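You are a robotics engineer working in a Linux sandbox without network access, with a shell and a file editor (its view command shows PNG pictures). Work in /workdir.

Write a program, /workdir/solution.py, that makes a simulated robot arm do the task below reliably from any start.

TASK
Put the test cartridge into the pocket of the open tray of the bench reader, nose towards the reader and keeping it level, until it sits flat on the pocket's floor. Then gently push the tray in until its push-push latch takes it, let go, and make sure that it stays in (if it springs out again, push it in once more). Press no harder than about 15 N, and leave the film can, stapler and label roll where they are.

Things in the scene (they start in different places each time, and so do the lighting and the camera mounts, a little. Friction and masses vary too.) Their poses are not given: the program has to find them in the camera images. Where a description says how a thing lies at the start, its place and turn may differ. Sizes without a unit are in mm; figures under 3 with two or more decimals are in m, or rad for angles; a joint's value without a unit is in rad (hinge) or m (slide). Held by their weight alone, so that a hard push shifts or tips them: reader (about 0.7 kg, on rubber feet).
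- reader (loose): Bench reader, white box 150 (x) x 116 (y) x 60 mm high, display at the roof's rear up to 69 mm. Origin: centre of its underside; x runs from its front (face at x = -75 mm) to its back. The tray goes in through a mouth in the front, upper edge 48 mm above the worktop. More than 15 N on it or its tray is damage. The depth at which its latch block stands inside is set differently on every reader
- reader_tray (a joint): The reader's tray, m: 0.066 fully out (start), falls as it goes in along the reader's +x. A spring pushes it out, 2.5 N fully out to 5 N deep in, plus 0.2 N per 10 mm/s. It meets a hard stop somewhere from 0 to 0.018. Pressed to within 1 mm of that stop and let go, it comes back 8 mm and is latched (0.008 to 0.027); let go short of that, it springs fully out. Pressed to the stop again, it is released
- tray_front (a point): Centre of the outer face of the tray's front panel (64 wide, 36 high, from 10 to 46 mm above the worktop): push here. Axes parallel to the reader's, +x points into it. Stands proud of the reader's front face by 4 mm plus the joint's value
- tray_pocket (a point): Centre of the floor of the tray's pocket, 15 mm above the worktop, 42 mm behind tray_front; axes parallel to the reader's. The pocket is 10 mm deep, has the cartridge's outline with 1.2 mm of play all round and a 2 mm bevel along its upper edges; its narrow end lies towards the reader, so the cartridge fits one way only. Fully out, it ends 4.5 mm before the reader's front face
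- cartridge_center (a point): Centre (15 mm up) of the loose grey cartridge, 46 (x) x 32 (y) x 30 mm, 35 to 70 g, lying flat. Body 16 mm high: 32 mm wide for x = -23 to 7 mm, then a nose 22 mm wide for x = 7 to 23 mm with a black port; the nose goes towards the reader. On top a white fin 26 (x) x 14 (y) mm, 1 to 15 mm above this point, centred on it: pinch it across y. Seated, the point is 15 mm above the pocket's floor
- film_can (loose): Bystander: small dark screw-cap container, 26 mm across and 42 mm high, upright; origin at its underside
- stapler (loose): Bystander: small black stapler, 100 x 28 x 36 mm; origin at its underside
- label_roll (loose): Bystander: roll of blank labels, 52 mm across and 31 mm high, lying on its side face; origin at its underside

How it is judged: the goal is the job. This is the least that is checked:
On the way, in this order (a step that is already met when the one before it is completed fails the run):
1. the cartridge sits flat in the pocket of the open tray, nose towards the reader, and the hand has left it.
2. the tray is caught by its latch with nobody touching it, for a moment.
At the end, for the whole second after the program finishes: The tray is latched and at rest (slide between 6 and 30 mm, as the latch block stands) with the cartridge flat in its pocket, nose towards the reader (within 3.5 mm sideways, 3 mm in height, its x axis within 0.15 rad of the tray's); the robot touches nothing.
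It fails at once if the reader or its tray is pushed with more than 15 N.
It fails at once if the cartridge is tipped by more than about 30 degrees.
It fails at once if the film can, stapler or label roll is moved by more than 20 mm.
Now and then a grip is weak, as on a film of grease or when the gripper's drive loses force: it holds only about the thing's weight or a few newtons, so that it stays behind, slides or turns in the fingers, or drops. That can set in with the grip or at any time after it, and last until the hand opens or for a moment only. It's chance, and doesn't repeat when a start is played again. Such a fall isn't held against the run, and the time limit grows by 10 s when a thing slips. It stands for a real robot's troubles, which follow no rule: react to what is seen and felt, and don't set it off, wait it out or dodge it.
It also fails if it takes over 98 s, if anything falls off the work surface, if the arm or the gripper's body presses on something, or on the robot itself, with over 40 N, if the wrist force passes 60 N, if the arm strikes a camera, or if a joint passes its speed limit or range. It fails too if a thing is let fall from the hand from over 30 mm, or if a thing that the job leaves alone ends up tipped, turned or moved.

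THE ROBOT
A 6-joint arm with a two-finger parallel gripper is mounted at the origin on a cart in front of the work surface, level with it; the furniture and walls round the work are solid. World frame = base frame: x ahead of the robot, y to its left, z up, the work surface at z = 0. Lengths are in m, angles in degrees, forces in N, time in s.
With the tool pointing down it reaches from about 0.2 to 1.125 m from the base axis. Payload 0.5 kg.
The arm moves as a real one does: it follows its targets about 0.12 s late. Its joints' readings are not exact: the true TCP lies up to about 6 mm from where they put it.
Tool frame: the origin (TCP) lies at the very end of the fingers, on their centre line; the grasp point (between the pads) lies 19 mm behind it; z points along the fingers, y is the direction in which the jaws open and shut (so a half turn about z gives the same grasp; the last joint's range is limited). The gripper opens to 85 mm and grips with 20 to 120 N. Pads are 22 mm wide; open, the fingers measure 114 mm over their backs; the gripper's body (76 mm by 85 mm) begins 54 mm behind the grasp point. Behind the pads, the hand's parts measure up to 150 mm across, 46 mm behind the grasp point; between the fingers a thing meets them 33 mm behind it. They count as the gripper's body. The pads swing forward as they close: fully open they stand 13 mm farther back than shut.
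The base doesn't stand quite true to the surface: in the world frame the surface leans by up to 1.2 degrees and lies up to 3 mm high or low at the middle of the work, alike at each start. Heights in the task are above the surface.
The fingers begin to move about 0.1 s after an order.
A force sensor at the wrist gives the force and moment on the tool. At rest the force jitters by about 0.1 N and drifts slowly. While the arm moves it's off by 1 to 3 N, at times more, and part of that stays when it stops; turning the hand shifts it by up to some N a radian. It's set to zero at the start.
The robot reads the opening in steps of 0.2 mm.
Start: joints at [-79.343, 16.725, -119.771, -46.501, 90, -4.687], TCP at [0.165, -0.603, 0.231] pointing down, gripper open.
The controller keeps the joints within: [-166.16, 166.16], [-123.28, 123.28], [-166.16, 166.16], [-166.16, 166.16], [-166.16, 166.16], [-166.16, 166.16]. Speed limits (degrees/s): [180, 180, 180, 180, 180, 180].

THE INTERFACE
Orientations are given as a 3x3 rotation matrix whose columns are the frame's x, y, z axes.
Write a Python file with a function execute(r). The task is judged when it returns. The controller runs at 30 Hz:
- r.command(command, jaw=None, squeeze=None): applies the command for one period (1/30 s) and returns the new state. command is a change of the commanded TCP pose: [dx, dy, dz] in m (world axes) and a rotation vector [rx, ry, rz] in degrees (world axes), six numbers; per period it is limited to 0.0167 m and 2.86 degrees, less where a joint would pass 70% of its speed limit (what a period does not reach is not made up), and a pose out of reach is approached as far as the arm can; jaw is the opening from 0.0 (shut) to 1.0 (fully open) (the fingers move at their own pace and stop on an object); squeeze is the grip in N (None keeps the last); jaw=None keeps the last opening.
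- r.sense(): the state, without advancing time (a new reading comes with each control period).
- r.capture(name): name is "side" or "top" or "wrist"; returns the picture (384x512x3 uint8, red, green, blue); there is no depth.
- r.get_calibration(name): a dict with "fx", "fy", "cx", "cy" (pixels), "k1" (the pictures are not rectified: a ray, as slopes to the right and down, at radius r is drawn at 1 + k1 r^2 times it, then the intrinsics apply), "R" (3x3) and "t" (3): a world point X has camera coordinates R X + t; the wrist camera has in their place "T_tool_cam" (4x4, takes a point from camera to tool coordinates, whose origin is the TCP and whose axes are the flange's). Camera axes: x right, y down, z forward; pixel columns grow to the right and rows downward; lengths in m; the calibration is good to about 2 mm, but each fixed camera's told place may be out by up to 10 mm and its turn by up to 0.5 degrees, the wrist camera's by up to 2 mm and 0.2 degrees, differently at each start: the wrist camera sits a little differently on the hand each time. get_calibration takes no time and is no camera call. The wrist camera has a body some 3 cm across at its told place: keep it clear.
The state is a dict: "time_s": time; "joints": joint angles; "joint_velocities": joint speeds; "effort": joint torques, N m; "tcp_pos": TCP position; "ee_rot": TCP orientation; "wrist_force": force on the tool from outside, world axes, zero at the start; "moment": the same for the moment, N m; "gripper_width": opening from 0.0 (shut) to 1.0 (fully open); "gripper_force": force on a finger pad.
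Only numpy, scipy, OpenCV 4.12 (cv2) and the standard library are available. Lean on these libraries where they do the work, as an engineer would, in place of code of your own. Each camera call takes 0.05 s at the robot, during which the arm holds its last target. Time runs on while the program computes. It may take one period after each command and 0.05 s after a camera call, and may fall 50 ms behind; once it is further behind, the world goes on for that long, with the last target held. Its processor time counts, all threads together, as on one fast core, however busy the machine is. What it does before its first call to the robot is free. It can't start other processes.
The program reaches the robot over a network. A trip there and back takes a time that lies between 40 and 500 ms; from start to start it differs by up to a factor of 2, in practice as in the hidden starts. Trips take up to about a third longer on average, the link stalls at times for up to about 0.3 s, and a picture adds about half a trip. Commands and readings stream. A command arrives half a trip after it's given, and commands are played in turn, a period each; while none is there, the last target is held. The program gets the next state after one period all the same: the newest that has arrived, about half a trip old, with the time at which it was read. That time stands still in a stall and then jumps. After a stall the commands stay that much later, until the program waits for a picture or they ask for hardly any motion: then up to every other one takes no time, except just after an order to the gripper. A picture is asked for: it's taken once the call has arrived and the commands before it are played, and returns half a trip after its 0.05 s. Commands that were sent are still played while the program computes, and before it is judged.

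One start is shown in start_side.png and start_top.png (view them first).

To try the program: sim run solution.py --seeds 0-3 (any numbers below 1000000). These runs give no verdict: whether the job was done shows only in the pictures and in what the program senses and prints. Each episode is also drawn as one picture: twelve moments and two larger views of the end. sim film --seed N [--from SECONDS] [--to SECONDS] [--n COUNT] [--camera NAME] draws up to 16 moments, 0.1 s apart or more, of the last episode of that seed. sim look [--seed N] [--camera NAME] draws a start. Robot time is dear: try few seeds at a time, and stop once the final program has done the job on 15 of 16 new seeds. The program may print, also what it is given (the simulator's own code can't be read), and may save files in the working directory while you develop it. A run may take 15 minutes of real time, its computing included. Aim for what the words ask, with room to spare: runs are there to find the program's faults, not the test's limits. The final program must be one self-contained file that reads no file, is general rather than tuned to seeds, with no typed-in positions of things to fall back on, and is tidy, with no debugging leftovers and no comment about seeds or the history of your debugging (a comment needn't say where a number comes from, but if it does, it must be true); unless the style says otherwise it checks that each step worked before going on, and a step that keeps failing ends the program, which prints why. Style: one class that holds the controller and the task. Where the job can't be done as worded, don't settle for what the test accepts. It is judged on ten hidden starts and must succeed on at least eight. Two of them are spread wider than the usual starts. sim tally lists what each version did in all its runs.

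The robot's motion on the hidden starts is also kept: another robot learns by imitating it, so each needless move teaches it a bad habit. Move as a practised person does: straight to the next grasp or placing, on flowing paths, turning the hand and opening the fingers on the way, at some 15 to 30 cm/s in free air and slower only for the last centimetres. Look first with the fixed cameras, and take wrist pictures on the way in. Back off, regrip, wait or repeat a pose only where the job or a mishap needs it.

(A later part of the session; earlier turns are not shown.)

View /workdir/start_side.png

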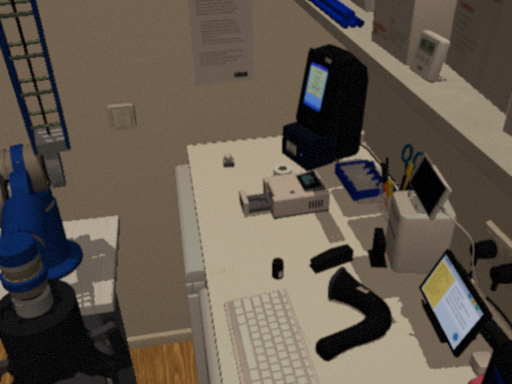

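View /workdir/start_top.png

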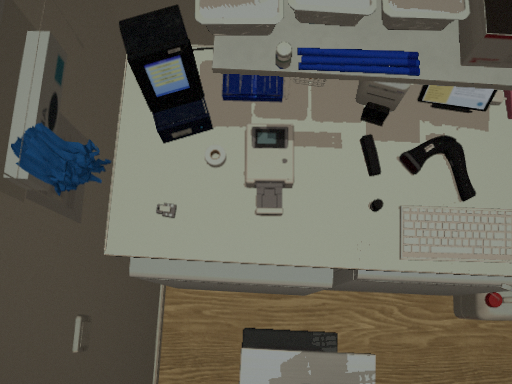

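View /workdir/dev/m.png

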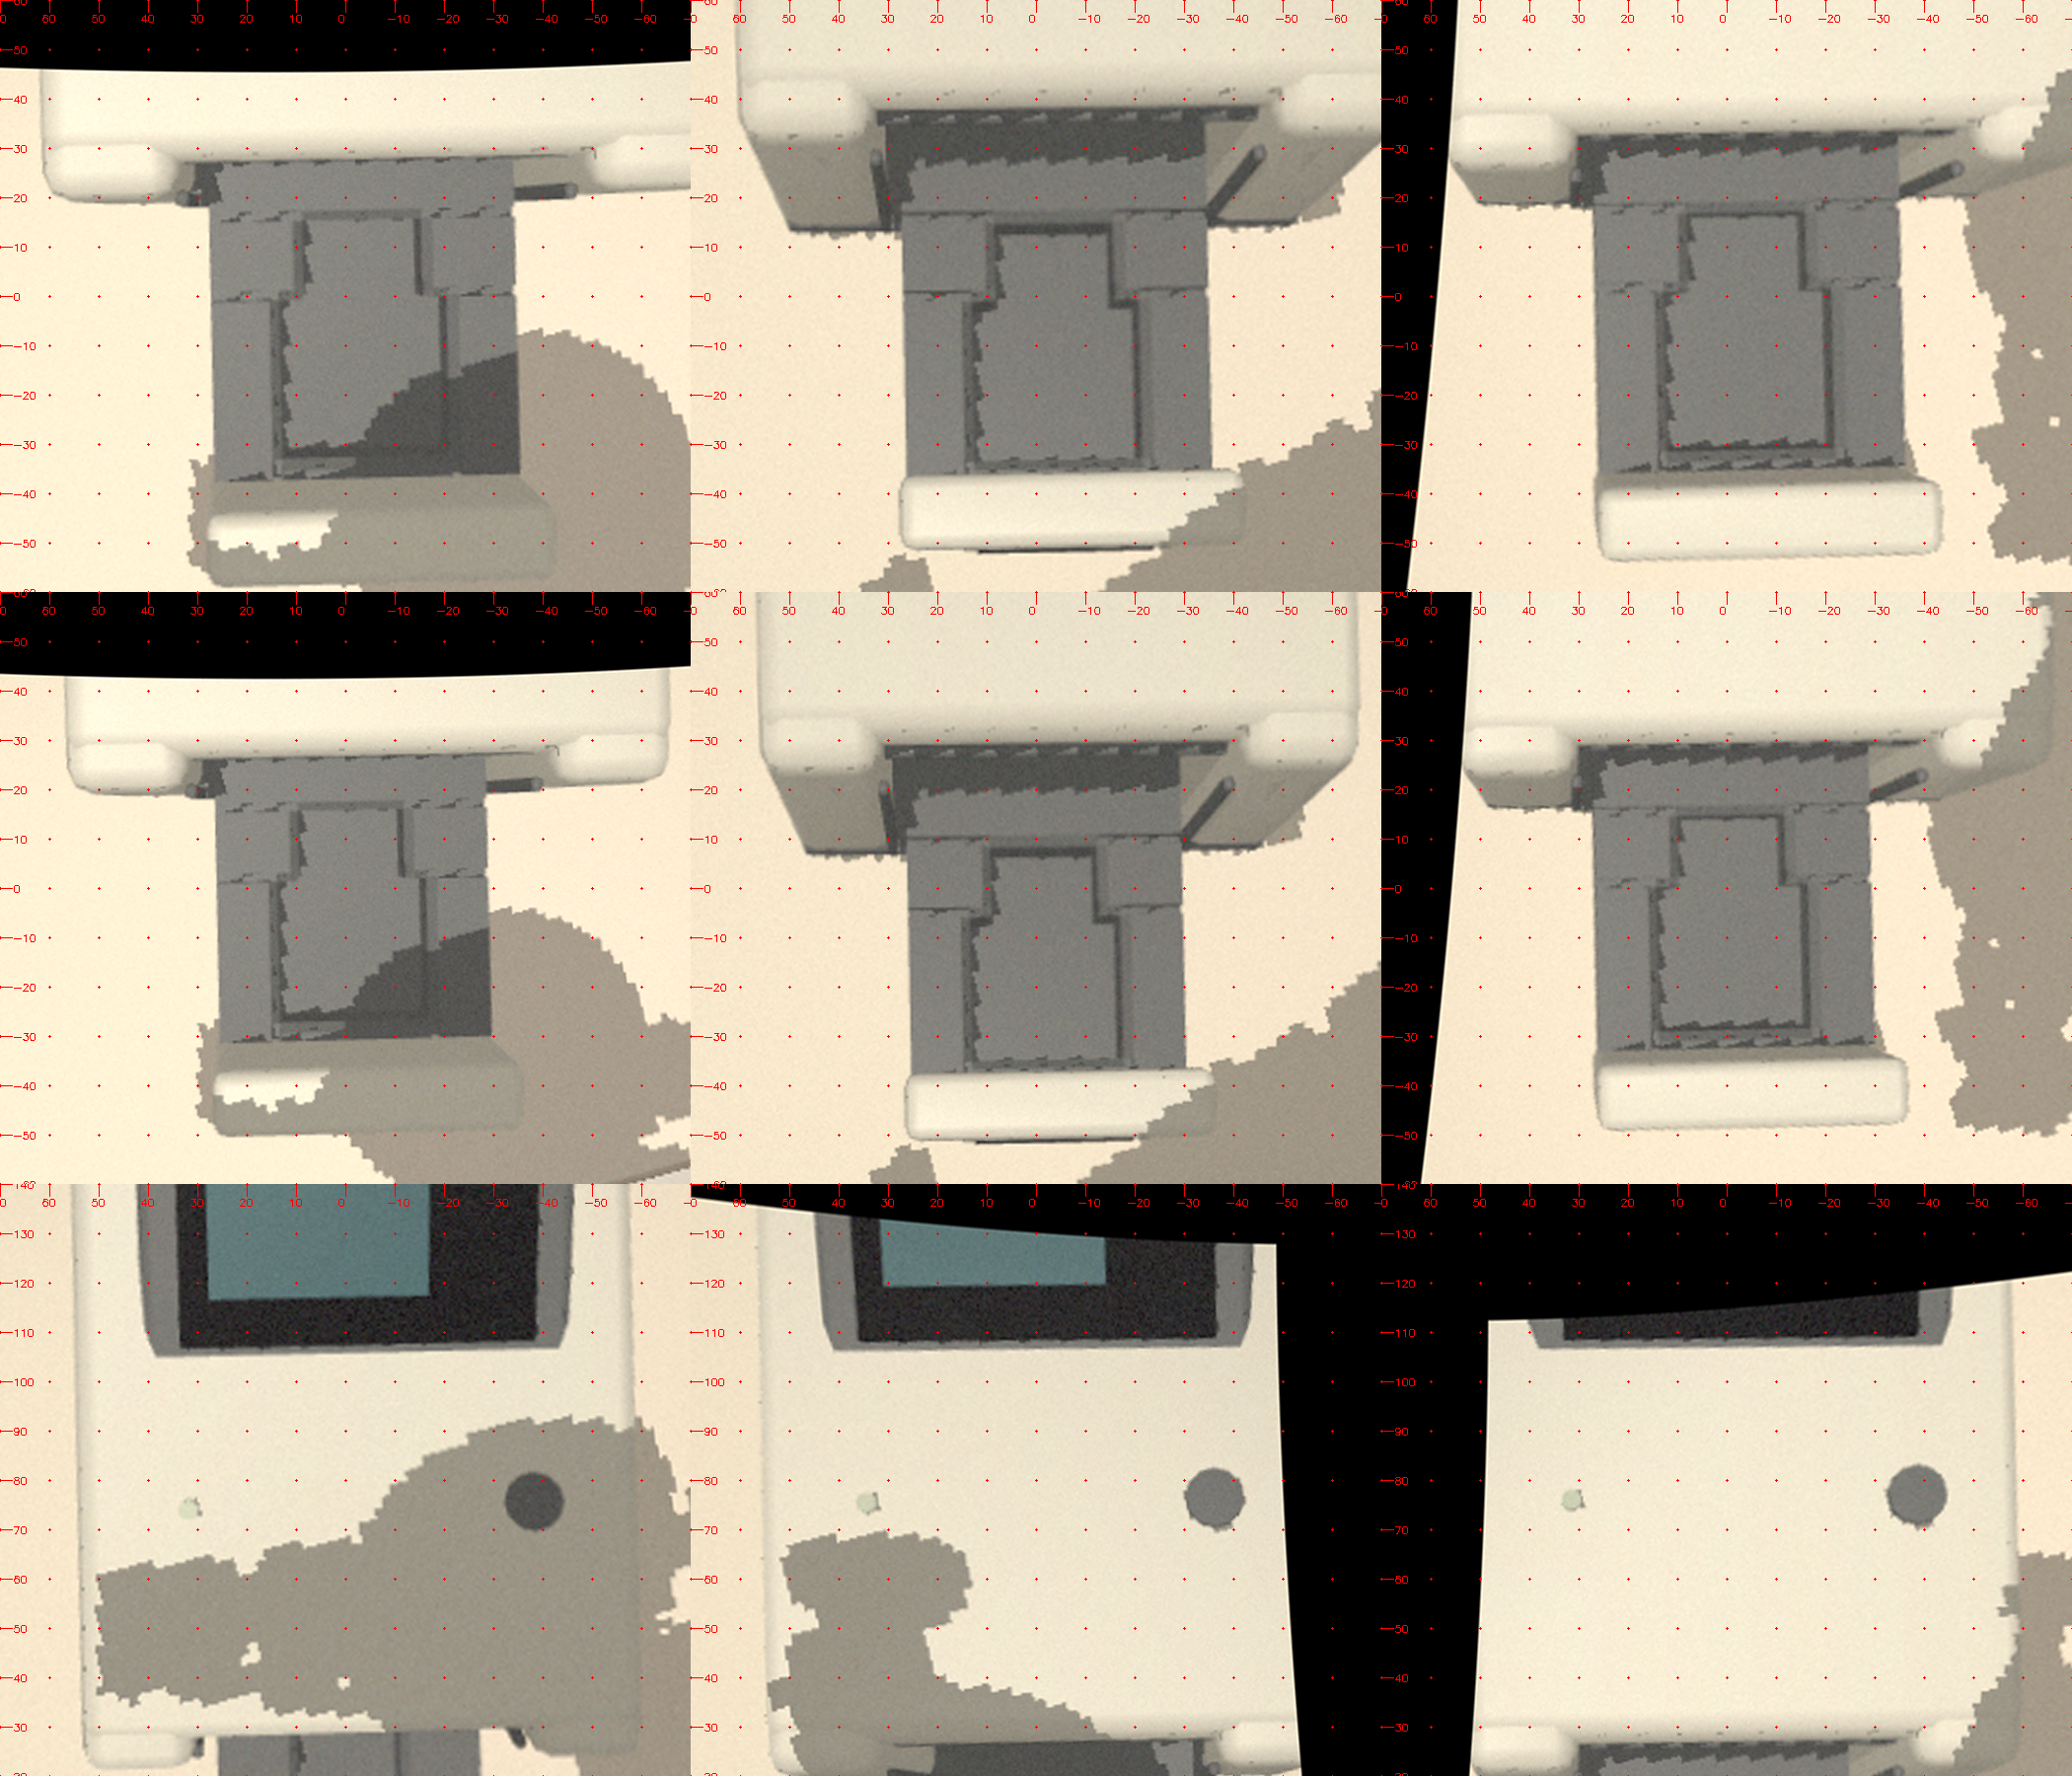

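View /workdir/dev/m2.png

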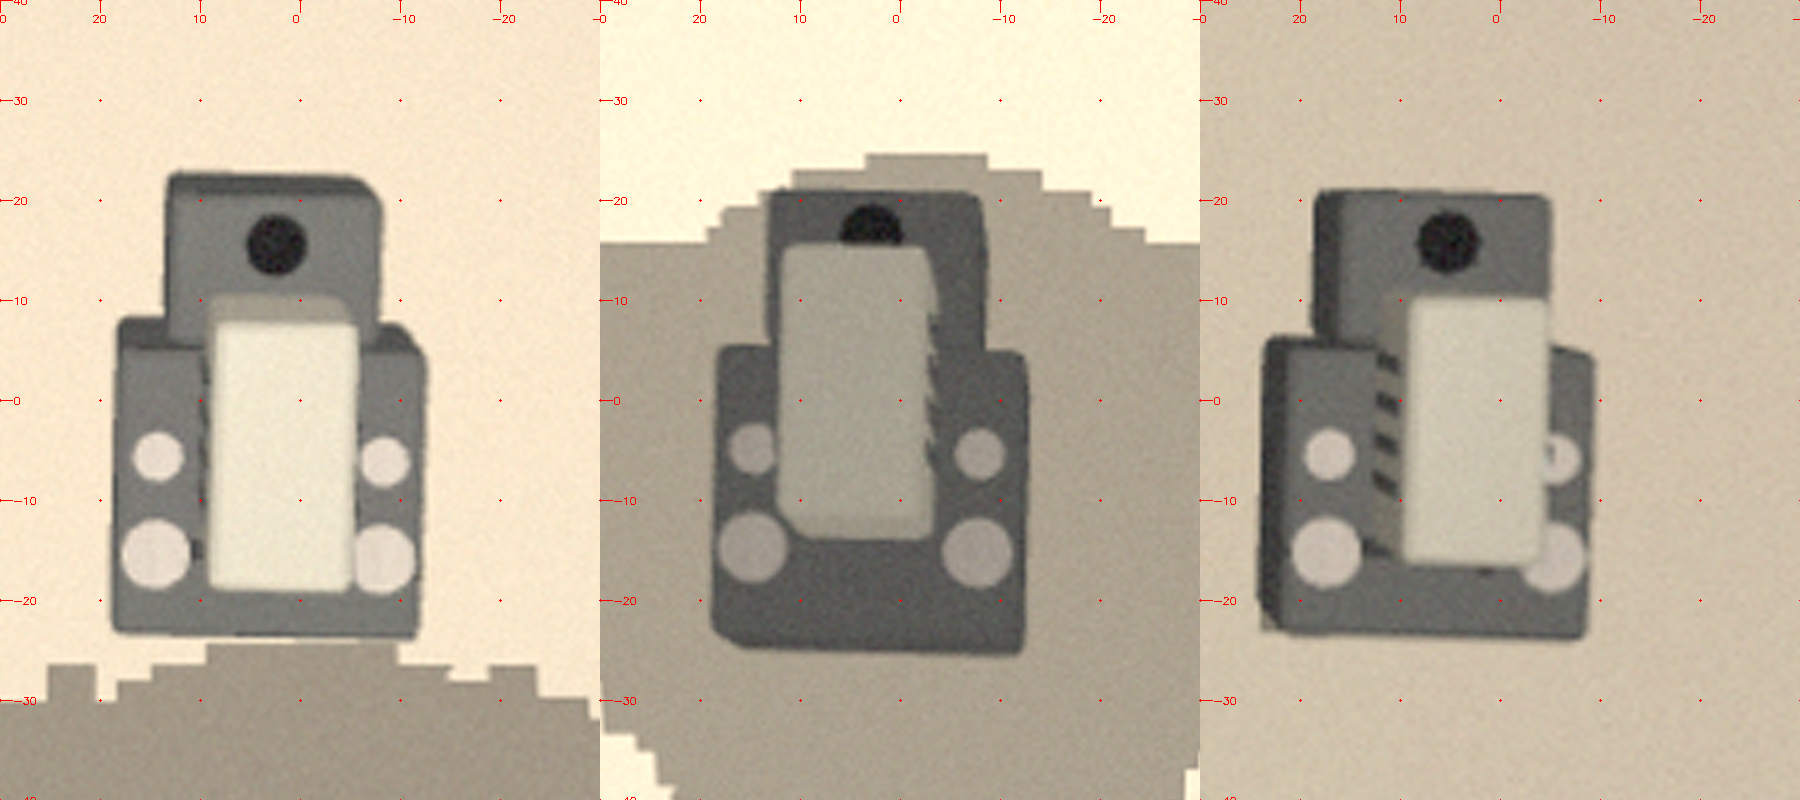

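```bash
cd /workdir/dev; cat > vis.py <<'E'
from types import SimpleNamespace

import cv2
import numpy as np
from scipy.ndimage import map_coordinates
from scipy.spatial.transform import Rotation

cv2.setNumThreads(1)

# ---------------------------------------------------------------- poses (4x4, mm and degrees)


def pose(xyz=(0, 0, 0), rotvec=(0, 0, 0)):
    T = np.eye(4)
    T[:3, :3] = Rotation.from_rotvec(rotvec, degrees=True).as_matrix()
    T[:3, 3] = xyz
    return T


def apply(T, points):
    return np.asarray(points, float) @ T[:3, :3].T + T[:3, 3]


def turn_of(T):
    return Rotation.from_matrix(T[:3, :3]).as_rotvec(degrees=True)


def yaw_of(T):
    return np.degrees(np.arctan2(T[1, 0], T[0, 0]))


def wrap(angle):
    return (angle + 180) % 360 - 180


def unit(v):
    return v / (np.linalg.norm(v, axis=-1, keepdims=True) + 1e-12)


inv = np.linalg.inv

# ---------------------------------------------------------------- models of the things

WHITE, GREY, BLACK, TEAL = 1.0, 0.45, 0.12, 0.42


def make_model(boxes, discs, step):
    """Samples the edges of a thing made of boxes (x range, y range, z range, shade, edge radius)
    and of discs lying on them (centre, radius, shade)."""
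    rows = []  # point, direction, the two faces' normals, rounding, box, length
    eye = np.eye(3)
    for index, (*ranges, _, rounding) in enumerate(boxes):
        for along in range(3):
            a, b = (along + 1) % 3, (along + 2) % 3
            low, high = ranges[along][0] + rounding, ranges[along][1] - rounding
            count = max(1, round((high - low) / step))
            for i, j in np.ndindex(2, 2):
                n1, n2 = eye[a] * (2 * i - 1), eye[b] * (2 * j - 1)
                corner = eye[a] * ranges[a][i] + eye[b] * ranges[b][j] - rounding * (n1 + n2)
                for s in low + (np.arange(count) + 0.5) * (high - low) / count:
                    rows.append([*corner + s * eye[along], *eye[along], *n1, *n2, rounding, index,
                                 (high - low) / count])
    for index, (centre, radius, _) in enumerate(discs, len(boxes)):
        count = max(8, round(2 * np.pi * radius / step))
        for angle in np.arange(count) * 2 * np.pi / count:
            out = np.array([np.cos(angle), np.sin(angle), 0])
            rows.append([*centre + radius * out, *np.cross(eye[2], out), *out, *out, 0, index,
                         2 * np.pi * radius / count])
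    rows = np.array(rows)
    bounds = np.array([box[:3] for box in boxes], float)
    return SimpleNamespace(
        low=bounds[..., 0], high=bounds[..., 1], discs=discs,
        shade=np.array([box[3] for box in boxes] + [disc[2] for disc in discs] + [WHITE]),
        point=rows[:, :3], along=rows[:, 3:6], n1=rows[:, 6:9], n2=rows[:, 9:12],
        rounding=rows[:, 12:13], part=rows[:, 13].astype(int), length=rows[:, 14])


def cartridge_model(step, D=None):
    """Origin: the centre of the underside."""
    D=D or CD
    boxes = [((-23, 7), (-16, 16), (0, 16), GREY, D['r']),
             ((4, 23), (-11, 11), (0, 16), GREY, D['r']),
             ((-13, 13), (-7, 7), (16-D['rf']*.5, 30), WHITE, D['rf'])]
    discs = [((D['px'], 0, 16), D['pr'], BLACK)]
    discs += [((x, y, 16), radius, WHITE) for x, radius in ((D['x1'], D['r1']), (D['x2'], D['r2'])) for y in (-D['dy'], D['dy'])]
    return make_model(boxes, discs, step)
CD=dict(r=1.,rf=1.,px=17.7,pr=3.1,x1=-4.7,r1=2.6,x2=-14.7,r2=3.5,dy=11.7)
RD=dict(w=31.2,j=-29.,lip=36.,lipz=50.,bx=87.,by=-37.,dx=116.,dw=43.,mw=35.,rp=1.5)

def reader_model(step, pushed=0.0, D=None):
    """Origin: on the worktop below the pocket's centre, with the tray fully out."""
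    D=D or RD
    boxes = [((pushed + D['j'], pushed + 60), (-D['w'], D['w']), (10, 25), GREY, 0),
             ((pushed - 42, pushed + D['j']), (-32, 32), (10, 46), WHITE, D['rp']),
             ((D['lip'], 178), (-58, 58), (D['lipz'], 60), WHITE, 2),
             ((28, 178), (-58, -D['mw']), (2, 58), WHITE, 4),
             ((28, 178), (D['mw'], 58), (2, 58), WHITE, 4),
             ((D['dx'], 170), (-D['dw'], D['dw']), (60, 61), GREY, 0),
             ((118, 164), (-36, 36), (61, 64), BLACK, 0),
             ((128, 154), (-14, 30), (64, 65), TEAL, 0)]
    return make_model(boxes, [((D['bx'], D['by'], 60), 6, GREY)], step)


def part_hit(model, eye, points):
    """The part of the model that each ray from the eye through a point meets first (-1: none)."""
    rays = points - eye + 1e-9
    a, b = (model.low - eye) / rays[:, None], (model.high - eye) / rays[:, None]
    near, far = np.minimum(a, b).max(2), np.maximum(a, b).min(2)
    near[near > far] = np.inf
    part, depth = near.argmin(1), near.min(1)
    part[np.isinf(depth)] = -1
    hit = eye + rays * np.minimum(depth, 9)[:, None]
    for index, (centre, radius, _) in enumerate(model.discs, len(model.low)):
        on_disc = (np.abs(hit[:, 2] - centre[2]) < 0.01) & (np.linalg.norm(hit - centre, axis=1) < radius)
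        part[on_disc] = index
    return part


# ---------------------------------------------------------------- pictures


def make_view(picture, calibration, camera_pose):
    grey = cv2.cvtColor(picture.astype(np.float32), cv2.COLOR_RGB2GRAY)
    return SimpleNamespace(
        grey=grey, pose=camera_pose, from_world=inv(camera_pose), k1=calibration["k1"],
        focal=np.array([calibration["fx"], calibration["fy"]]),
        centre=np.array([calibration["cx"], calibration["cy"]]),
        hidden=np.zeros(grey.shape, bool))


def project(view, T, points):
    seen = apply(view.from_world @ T, points)
    slope = seen[..., :2] / seen[..., 2:]
    r2 = np.minimum((slope ** 2).sum(-1, keepdims=True), 1.0)
    return slope * (1 + view.k1 * r2) * view.focal + view.centre


def back_project(view, pixel, z):
    """The world point at height z that is drawn at the pixel."""
    drawn = ((np.asarray(pixel, float) - view.centre) / view.focal).reshape(1, 1, 2)
    slope = cv2.undistortPoints(drawn, np.eye(3), np.array([view.k1, 0, 0, 0])).ravel()
    ray = view.pose[:3, :3] @ [*slope, 1]
    return view.pose[:3, 3] + ray * (z - view.pose[2, 3]) / ray[2]


def visible_edges(view, model, T):
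    """Edge samples of the model at pose T that should show: their points, pixels, normals in the
    picture (towards the bright side) and strengths."""
    eye = apply(inv(T), view.pose[:3, 3])
    out = unit(np.cross(model.along, model.point - eye))
    out *= np.sign((out * (model.n1 + model.n2)).sum(1, keepdims=True))
    keep = np.flatnonzero(((out * model.n1).sum(1) > 0) & ((out * model.n2).sum(1) > 0))
    out, rounding = out[keep], model.rounding[keep]
    point = model.point[keep] + rounding * out
    inner = part_hit(model, eye, point - 0.5 * out)
    outer = part_hit(model, eye, point + (0.5 + 0.42 * rounding) * out)
    contrast = np.log(model.shade[outer] / model.shade[inner])
    pixel = project(view, T, point)
    tangent = project(view, T, point + model.along[keep]) - pixel
    normal = unit(tangent[:, ::-1] * [1, -1])
    normal *= np.sign((normal * (project(view, T, point + out) - pixel)).sum(1) * contrast)[:, None]
    height, width = view.grey.shape
    good = (inner == model.part[keep]) & (np.abs(contrast) > 0.2)
    good &= (pixel > 3).all(1) & (pixel < [width - 4, height - 4]).all(1)
    good[good] = ~view.hidden[tuple(pixel[good].round().astype(int).T[::-1])]
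    strength = np.abs(contrast) * model.length[keep] * np.linalg.norm(tangent, axis=1)
    return point[good], pixel[good], normal[good], strength[good], keep[good]


def soften(gradient):
    return gradient / (np.linalg.norm(gradient, axis=2, keepdims=True) + 0.06)


def search(view, model, guesses, reach, shrink=1, peaks=1):
    """Slides the edge pattern of each guessed pose over the picture, up to reach mm.
    Returns (score, pose) pairs, the best first."""
    blur = 0.8
    small = cv2.resize(view.grey, None, fx=1 / shrink, fy=1 / shrink, interpolation=cv2.INTER_AREA)
    small = cv2.GaussianBlur(np.log(small + 8), (0, 0), 0.6)
    field = soften(np.dstack(np.gradient(small)[::-1]))
    found = []
    for T in guesses:
        _, pixel, normal, strength, _ = visible_edges(view, model, T)
        if len(pixel) < 10:
            continue
        pixel = (pixel + 0.5) / shrink - 0.5
        corner = np.floor(pixel.min(0)).astype(int) - 2
        size = np.ceil(pixel.max(0)).astype(int) + 3 - corner
        pattern = np.zeros((size[1], size[0], 2), np.float32)
        cell, share = np.divmod(pixel - corner, 1)
        for side in np.ndindex(2, 2):
            weight = np.abs(1 - share - side).prod(1) * strength / shrink
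            np.add.at(pattern, tuple((cell.astype(int) + side).T[::-1]), normal * weight[:, None])
        pattern = soften(cv2.GaussianBlur(pattern, (0, 0), blur))
        slide = int(reach * view.focal[0] / np.linalg.norm(T[:3, 3] - view.pose[:3, 3]) / shrink) + 1
        low, high = np.maximum(corner - slide, 0), corner + size + slide
        window = field[low[1]:high[1], low[0]:high[0]]
        if window.shape[0] < size[1] or window.shape[1] < size[0]:
            continue
        scores = cv2.matchTemplate(window, pattern, cv2.TM_CCORR_NORMED)
        anchor = apply(T, (0, 0, 20))
        for _ in range(peaks):
            _, score, _, at = cv2.minMaxLoc(scores)
            cv2.circle(scores, at, int(size.min()) // 2, 0, -1)
            moved = project(view, np.eye(4), anchor) + (low + at - corner) * shrink
            found.append((score, pose(back_project(view, moved, anchor[2]) - anchor) @ T))
    return sorted(found, key=lambda pair: -pair[0])


def measure(view, pixel, normal, span):
    """How far along each normal the picture's nearest strong dark-to-bright step lies, in pixels."""
    steps = np.arange(-span - 1, span + 1.01, 0.5)
    line = pixel[:, None] + steps[:, None] * normal[:, None]
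    tangent = normal[:, None, ::-1] * [1, -1]
    profile = sum(map_coordinates(view.grey, (line + k * tangent).T[::-1], order=1, mode="nearest").T
                  for k in (-1, 0, 1)) / 3
    rise = profile[:, 2:] - profile[:, :-2]
    relative = rise / (profile[:, 1:-1] + 8)
    peak = (rise[:, 1:-1] >= rise[:, :-2]) & (rise[:, 1:-1] > rise[:, 2:])
    merit = peak * np.minimum(relative[:, 1:-1], 0.3) * np.exp(-0.5 * (steps[2:-2] / span) ** 2)
    rows, best = np.arange(len(pixel)), merit.argmax(1) + 1
    before, at, after = (rise[rows, best + k] for k in (-1, 0, 1))
    offset = steps[best + 1] + 0.25 * (after - before) / np.maximum(2 * at - before - after, 1e-6)
    valid = merit.max(1) > 0.05
    return np.where(valid, offset, 0), valid


def fit(view, model, start, sigma, prior=None, spans=(5, 4, 3, 2, 2)):
    """Fits the model's edges to the picture. sigma says how far the pose may lie from the prior, in the
    prior's axes (3 x mm, 3 x degrees). Returns the pose and the share of edges found in their place."""
    prior = start if prior is None else prior
    delta = inv(prior) @ start
    x, sigma = np.r_[delta[:3, 3], turn_of(delta)], np.asarray(sigma, float)

    def at(x):
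        return prior @ pose(x[:3], x[3:])

    for span in spans:
        point, pixel, normal, _, _ = visible_edges(view, model, at(x))
        if len(point) < 10:
            return start, 0.0
        offset, valid = measure(view, pixel, normal, span)
        jacobian = np.stack([((project(view, at(x + 0.01 * e), point) - pixel) * normal).sum(1) / 0.01
                             for e in np.eye(6)], 1)
        step = np.zeros(6)
        for _ in range(5):
            error = offset - jacobian @ step
            weight = valid / (1 + (error / (0.25 * span)) ** 2) ** 1.5 / 0.6 ** 2
            step = np.linalg.solve(jacobian.T @ (weight[:, None] * jacobian) + np.diag(sigma ** -2.0),
                                   jacobian.T @ (weight * offset) - x / sigma ** 2)
        x = x + step
    return at(x), float(np.mean(valid & (np.abs(offset - jacobian @ step) < 0.8)))
E
cat > t1.py <<'E'
from vis import *
import pickle,time
def wview(im,s,c):
    T=np.eye(4);T[:3,:3]=s['ee_rot'];T[:3,3]=s['tcp_pos']; T=T@c['T_tool_cam']; T[:3,3]*=1e3
    return make_view(im,c,T)
def fview(im,c):
    T=np.eye(4);T[:3,:3]=c['R'];T[:3,3]=c['t']*1e3
    return make_view(im,c,inv(T))
def draw(v,m,T,s=4,w=120,h=120,mid=None):
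    p,px,n,*_=visible_edges(v,m,T); o,val=measure(v,px,n,2)
    c=(px.min(0)+px.max(0))/2 if mid is None else mid; x0,y0=(c-[w/2,h/2]).astype(int)
    M=np.array([[s,0,-x0*s],[0,s,-y0*s]],float)
    im=cv2.cvtColor(cv2.convertScaleAbs(cv2.warpAffine(v.grey,M,(w*s,h*s),flags=cv2.INTER_CUBIC),alpha=1.5),cv2.COLOR_GRAY2BGR)
    for q,a,b in zip(px,o,val): cv2.circle(im,tuple(((q-[x0,y0])*s).round().astype(int).tolist()),1,(0,255,0) if b and abs(a)<.8 else (0,0,255),-1)
    return im
def show(T): return np.round(np.r_[T[:3,3],yaw_of(T),np.degrees(T[:2,2])],2)
if __name__=='__main__':
    np.set_printoptions(suppress=True,linewidth=150)
    o,c,l=pickle.load(open('survey0.pkl','rb'))
    m=cartridge_model(1.5); ims=[]; fits={}
    for i in range(6):
        v=wview(*o[i],c); t=time.time()
        f=search(v,m,[pose((535,-80,0),(0,0,a)) for a in range(0,360,10)],35,2); t1=time.time()
        T,q=fit(v,m,f[0][1],(20,20,10,2,2,10)); print([(round(s,2),round(yaw_of(A))) for s,A in f[:5]],show(T),q,t1-t,time.time()-t1)
        ims.append(draw(v,m,T,5)); fits[i]=T
    cv2.imwrite('m.png',np.vstack([np.hstack(ims[:3]),np.hstack(ims[3:])]))
    m=reader_model(2); ims=[]
    for i in range(6,14):
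        v=wview(*o[i],c); t=time.time()
        f=search(v,m,[pose((448,130,0),(0,0,a)) for a in range(-24,-4,4)],35,2); t1=time.time()
        T,q=fit(v,m,f[0][1],(20,20,10,1,1,10)); print([(round(s,2),round(yaw_of(A))) for s,A in f[:5]],show(T),q,t1-t,time.time()-t1)
        ims.append(draw(v,m,T,2,250,340)); fits[i]=T
    cv2.imwrite('m2.png',np.vstack([np.hstack(ims[:4]),np.hstack(ims[4:])]))
    pickle.dump(fits,open('fits.pkl','wb'))
E
python3 t1.py
```

View /workdir/dev/m.png

View /workdir/dev/m2.png

```text
[(0.7, 90), (0.5, 80), (0.41, -110), (0.41, -100), (0.4, -90)] [523.5  -91.82  -5.17  88.56  -0.04  -1.2 ] 0.8646288209606987 0.23901867866516113 0.032872915267944336
[(0.67, 90), (0.37, 80), (0.34, -80), (0.32, 100), (0.32, -90)] [525.42 -93.02  -5.79  88.63   0.85  -0.66] 0.890295358649789 0.2547178268432617 0.03001880645751953
[(0.68, 90), (0.4, -90), (0.37, 80), (0.35, -80), (0.35, 100)] [526.01 -93.21  -4.32  88.54   0.52  -0.84] 0.8675213675213675 0.2673017978668213 0.031377553939819336
[(0.66, 90), (0.4, 80), (0.36, -110), (0.32, -90), (0.32, 100)] [523.35 -91.91  -4.97  88.48   0.    -1.66] 0.8883928571428571 0.260772705078125 0.028711557388305664
[(0.86, 90), (0.53, 80), (0.43, -90), (0.42, -100), (0.41, 100)] [524.26 -89.57  -5.69  88.73  -0.49  -0.48] 0.8571428571428571 0.28522443771362305 0.03385162353515625
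[(0.77, 90), (0.51, 80), (0.4, 100), (0.38, -90), (0.36, -100)] [523.54 -91.87  -5.7   88.34   0.16  -0.68] 0.8230088495575221 0.27464818954467773 0.034937381744384766
[(0.58, -12), (0.57, -16), (0.48, -8), (0.46, -20), (0.37, -24)] [440.18 128.87  -1.01 -13.79  -1.46  -0.15] 0.9186991869918699 0.06683588027954102 0.05659127235412598
[(0.5, -12), (0.47, -16), (0.43, -8), (0.34, -20), (0.26, -24)] [439.45 128.35  -1.46 -13.63  -1.53   0.06] 0.9262295081967213 0.07544445991516113 0.0630342960357666
[(0.46, -12), (0.46, -16), (0.39, -8), (0.32, -20), (0.24, -24)] [438.87 128.49  -1.08 -13.67  -0.03  -0.42] 0.823076923076923 0.07224440574645996 0.06474447250366211
[(0.54, -16), (0.5, -12), (0.41, -20), (0.36, -8), (0.28, -24)] [429.19 132.02   4.57 -14.1    1.09  -1.71] 0.35784313725490197 0.08098268508911133 0.06317830085754395
[(0.55, -12), (0.46, -16), (0.42, -8), (0.35, -20), (0.26, -24)] [440.12 126.39  -2.62 -13.82   0.52   2.3 ] 0.620253164556962 0.074554443359375 0.06704545021057129
[(0.51, -16), (0.51, -12), (0.39, -8), (0.38, -20), (0.33, -24)] [440.62 131.59  -4.29 -14.02  -0.97  -1.59] 0.5313531353135313 0.07862687110900879 0.056401968002319336
[(0.56, -12), (0.55, -16), (0.43, -8), (0.37, -20), (0.29, -24)] [438.73 128.21  -1.43 -13.89   0.42  -0.45] 0.8818897637795275 0.06211280822753906 0.05638933181762695
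[(0.48, -12), (0.47, -16), (0.41, -8), (0.36, -20), (0.32, -24)] [438.1  128.59  -1.41 -14.11   1.17  -0.63] 0.7647058823529411 0.06798791885375977 0.05890703201293945
```

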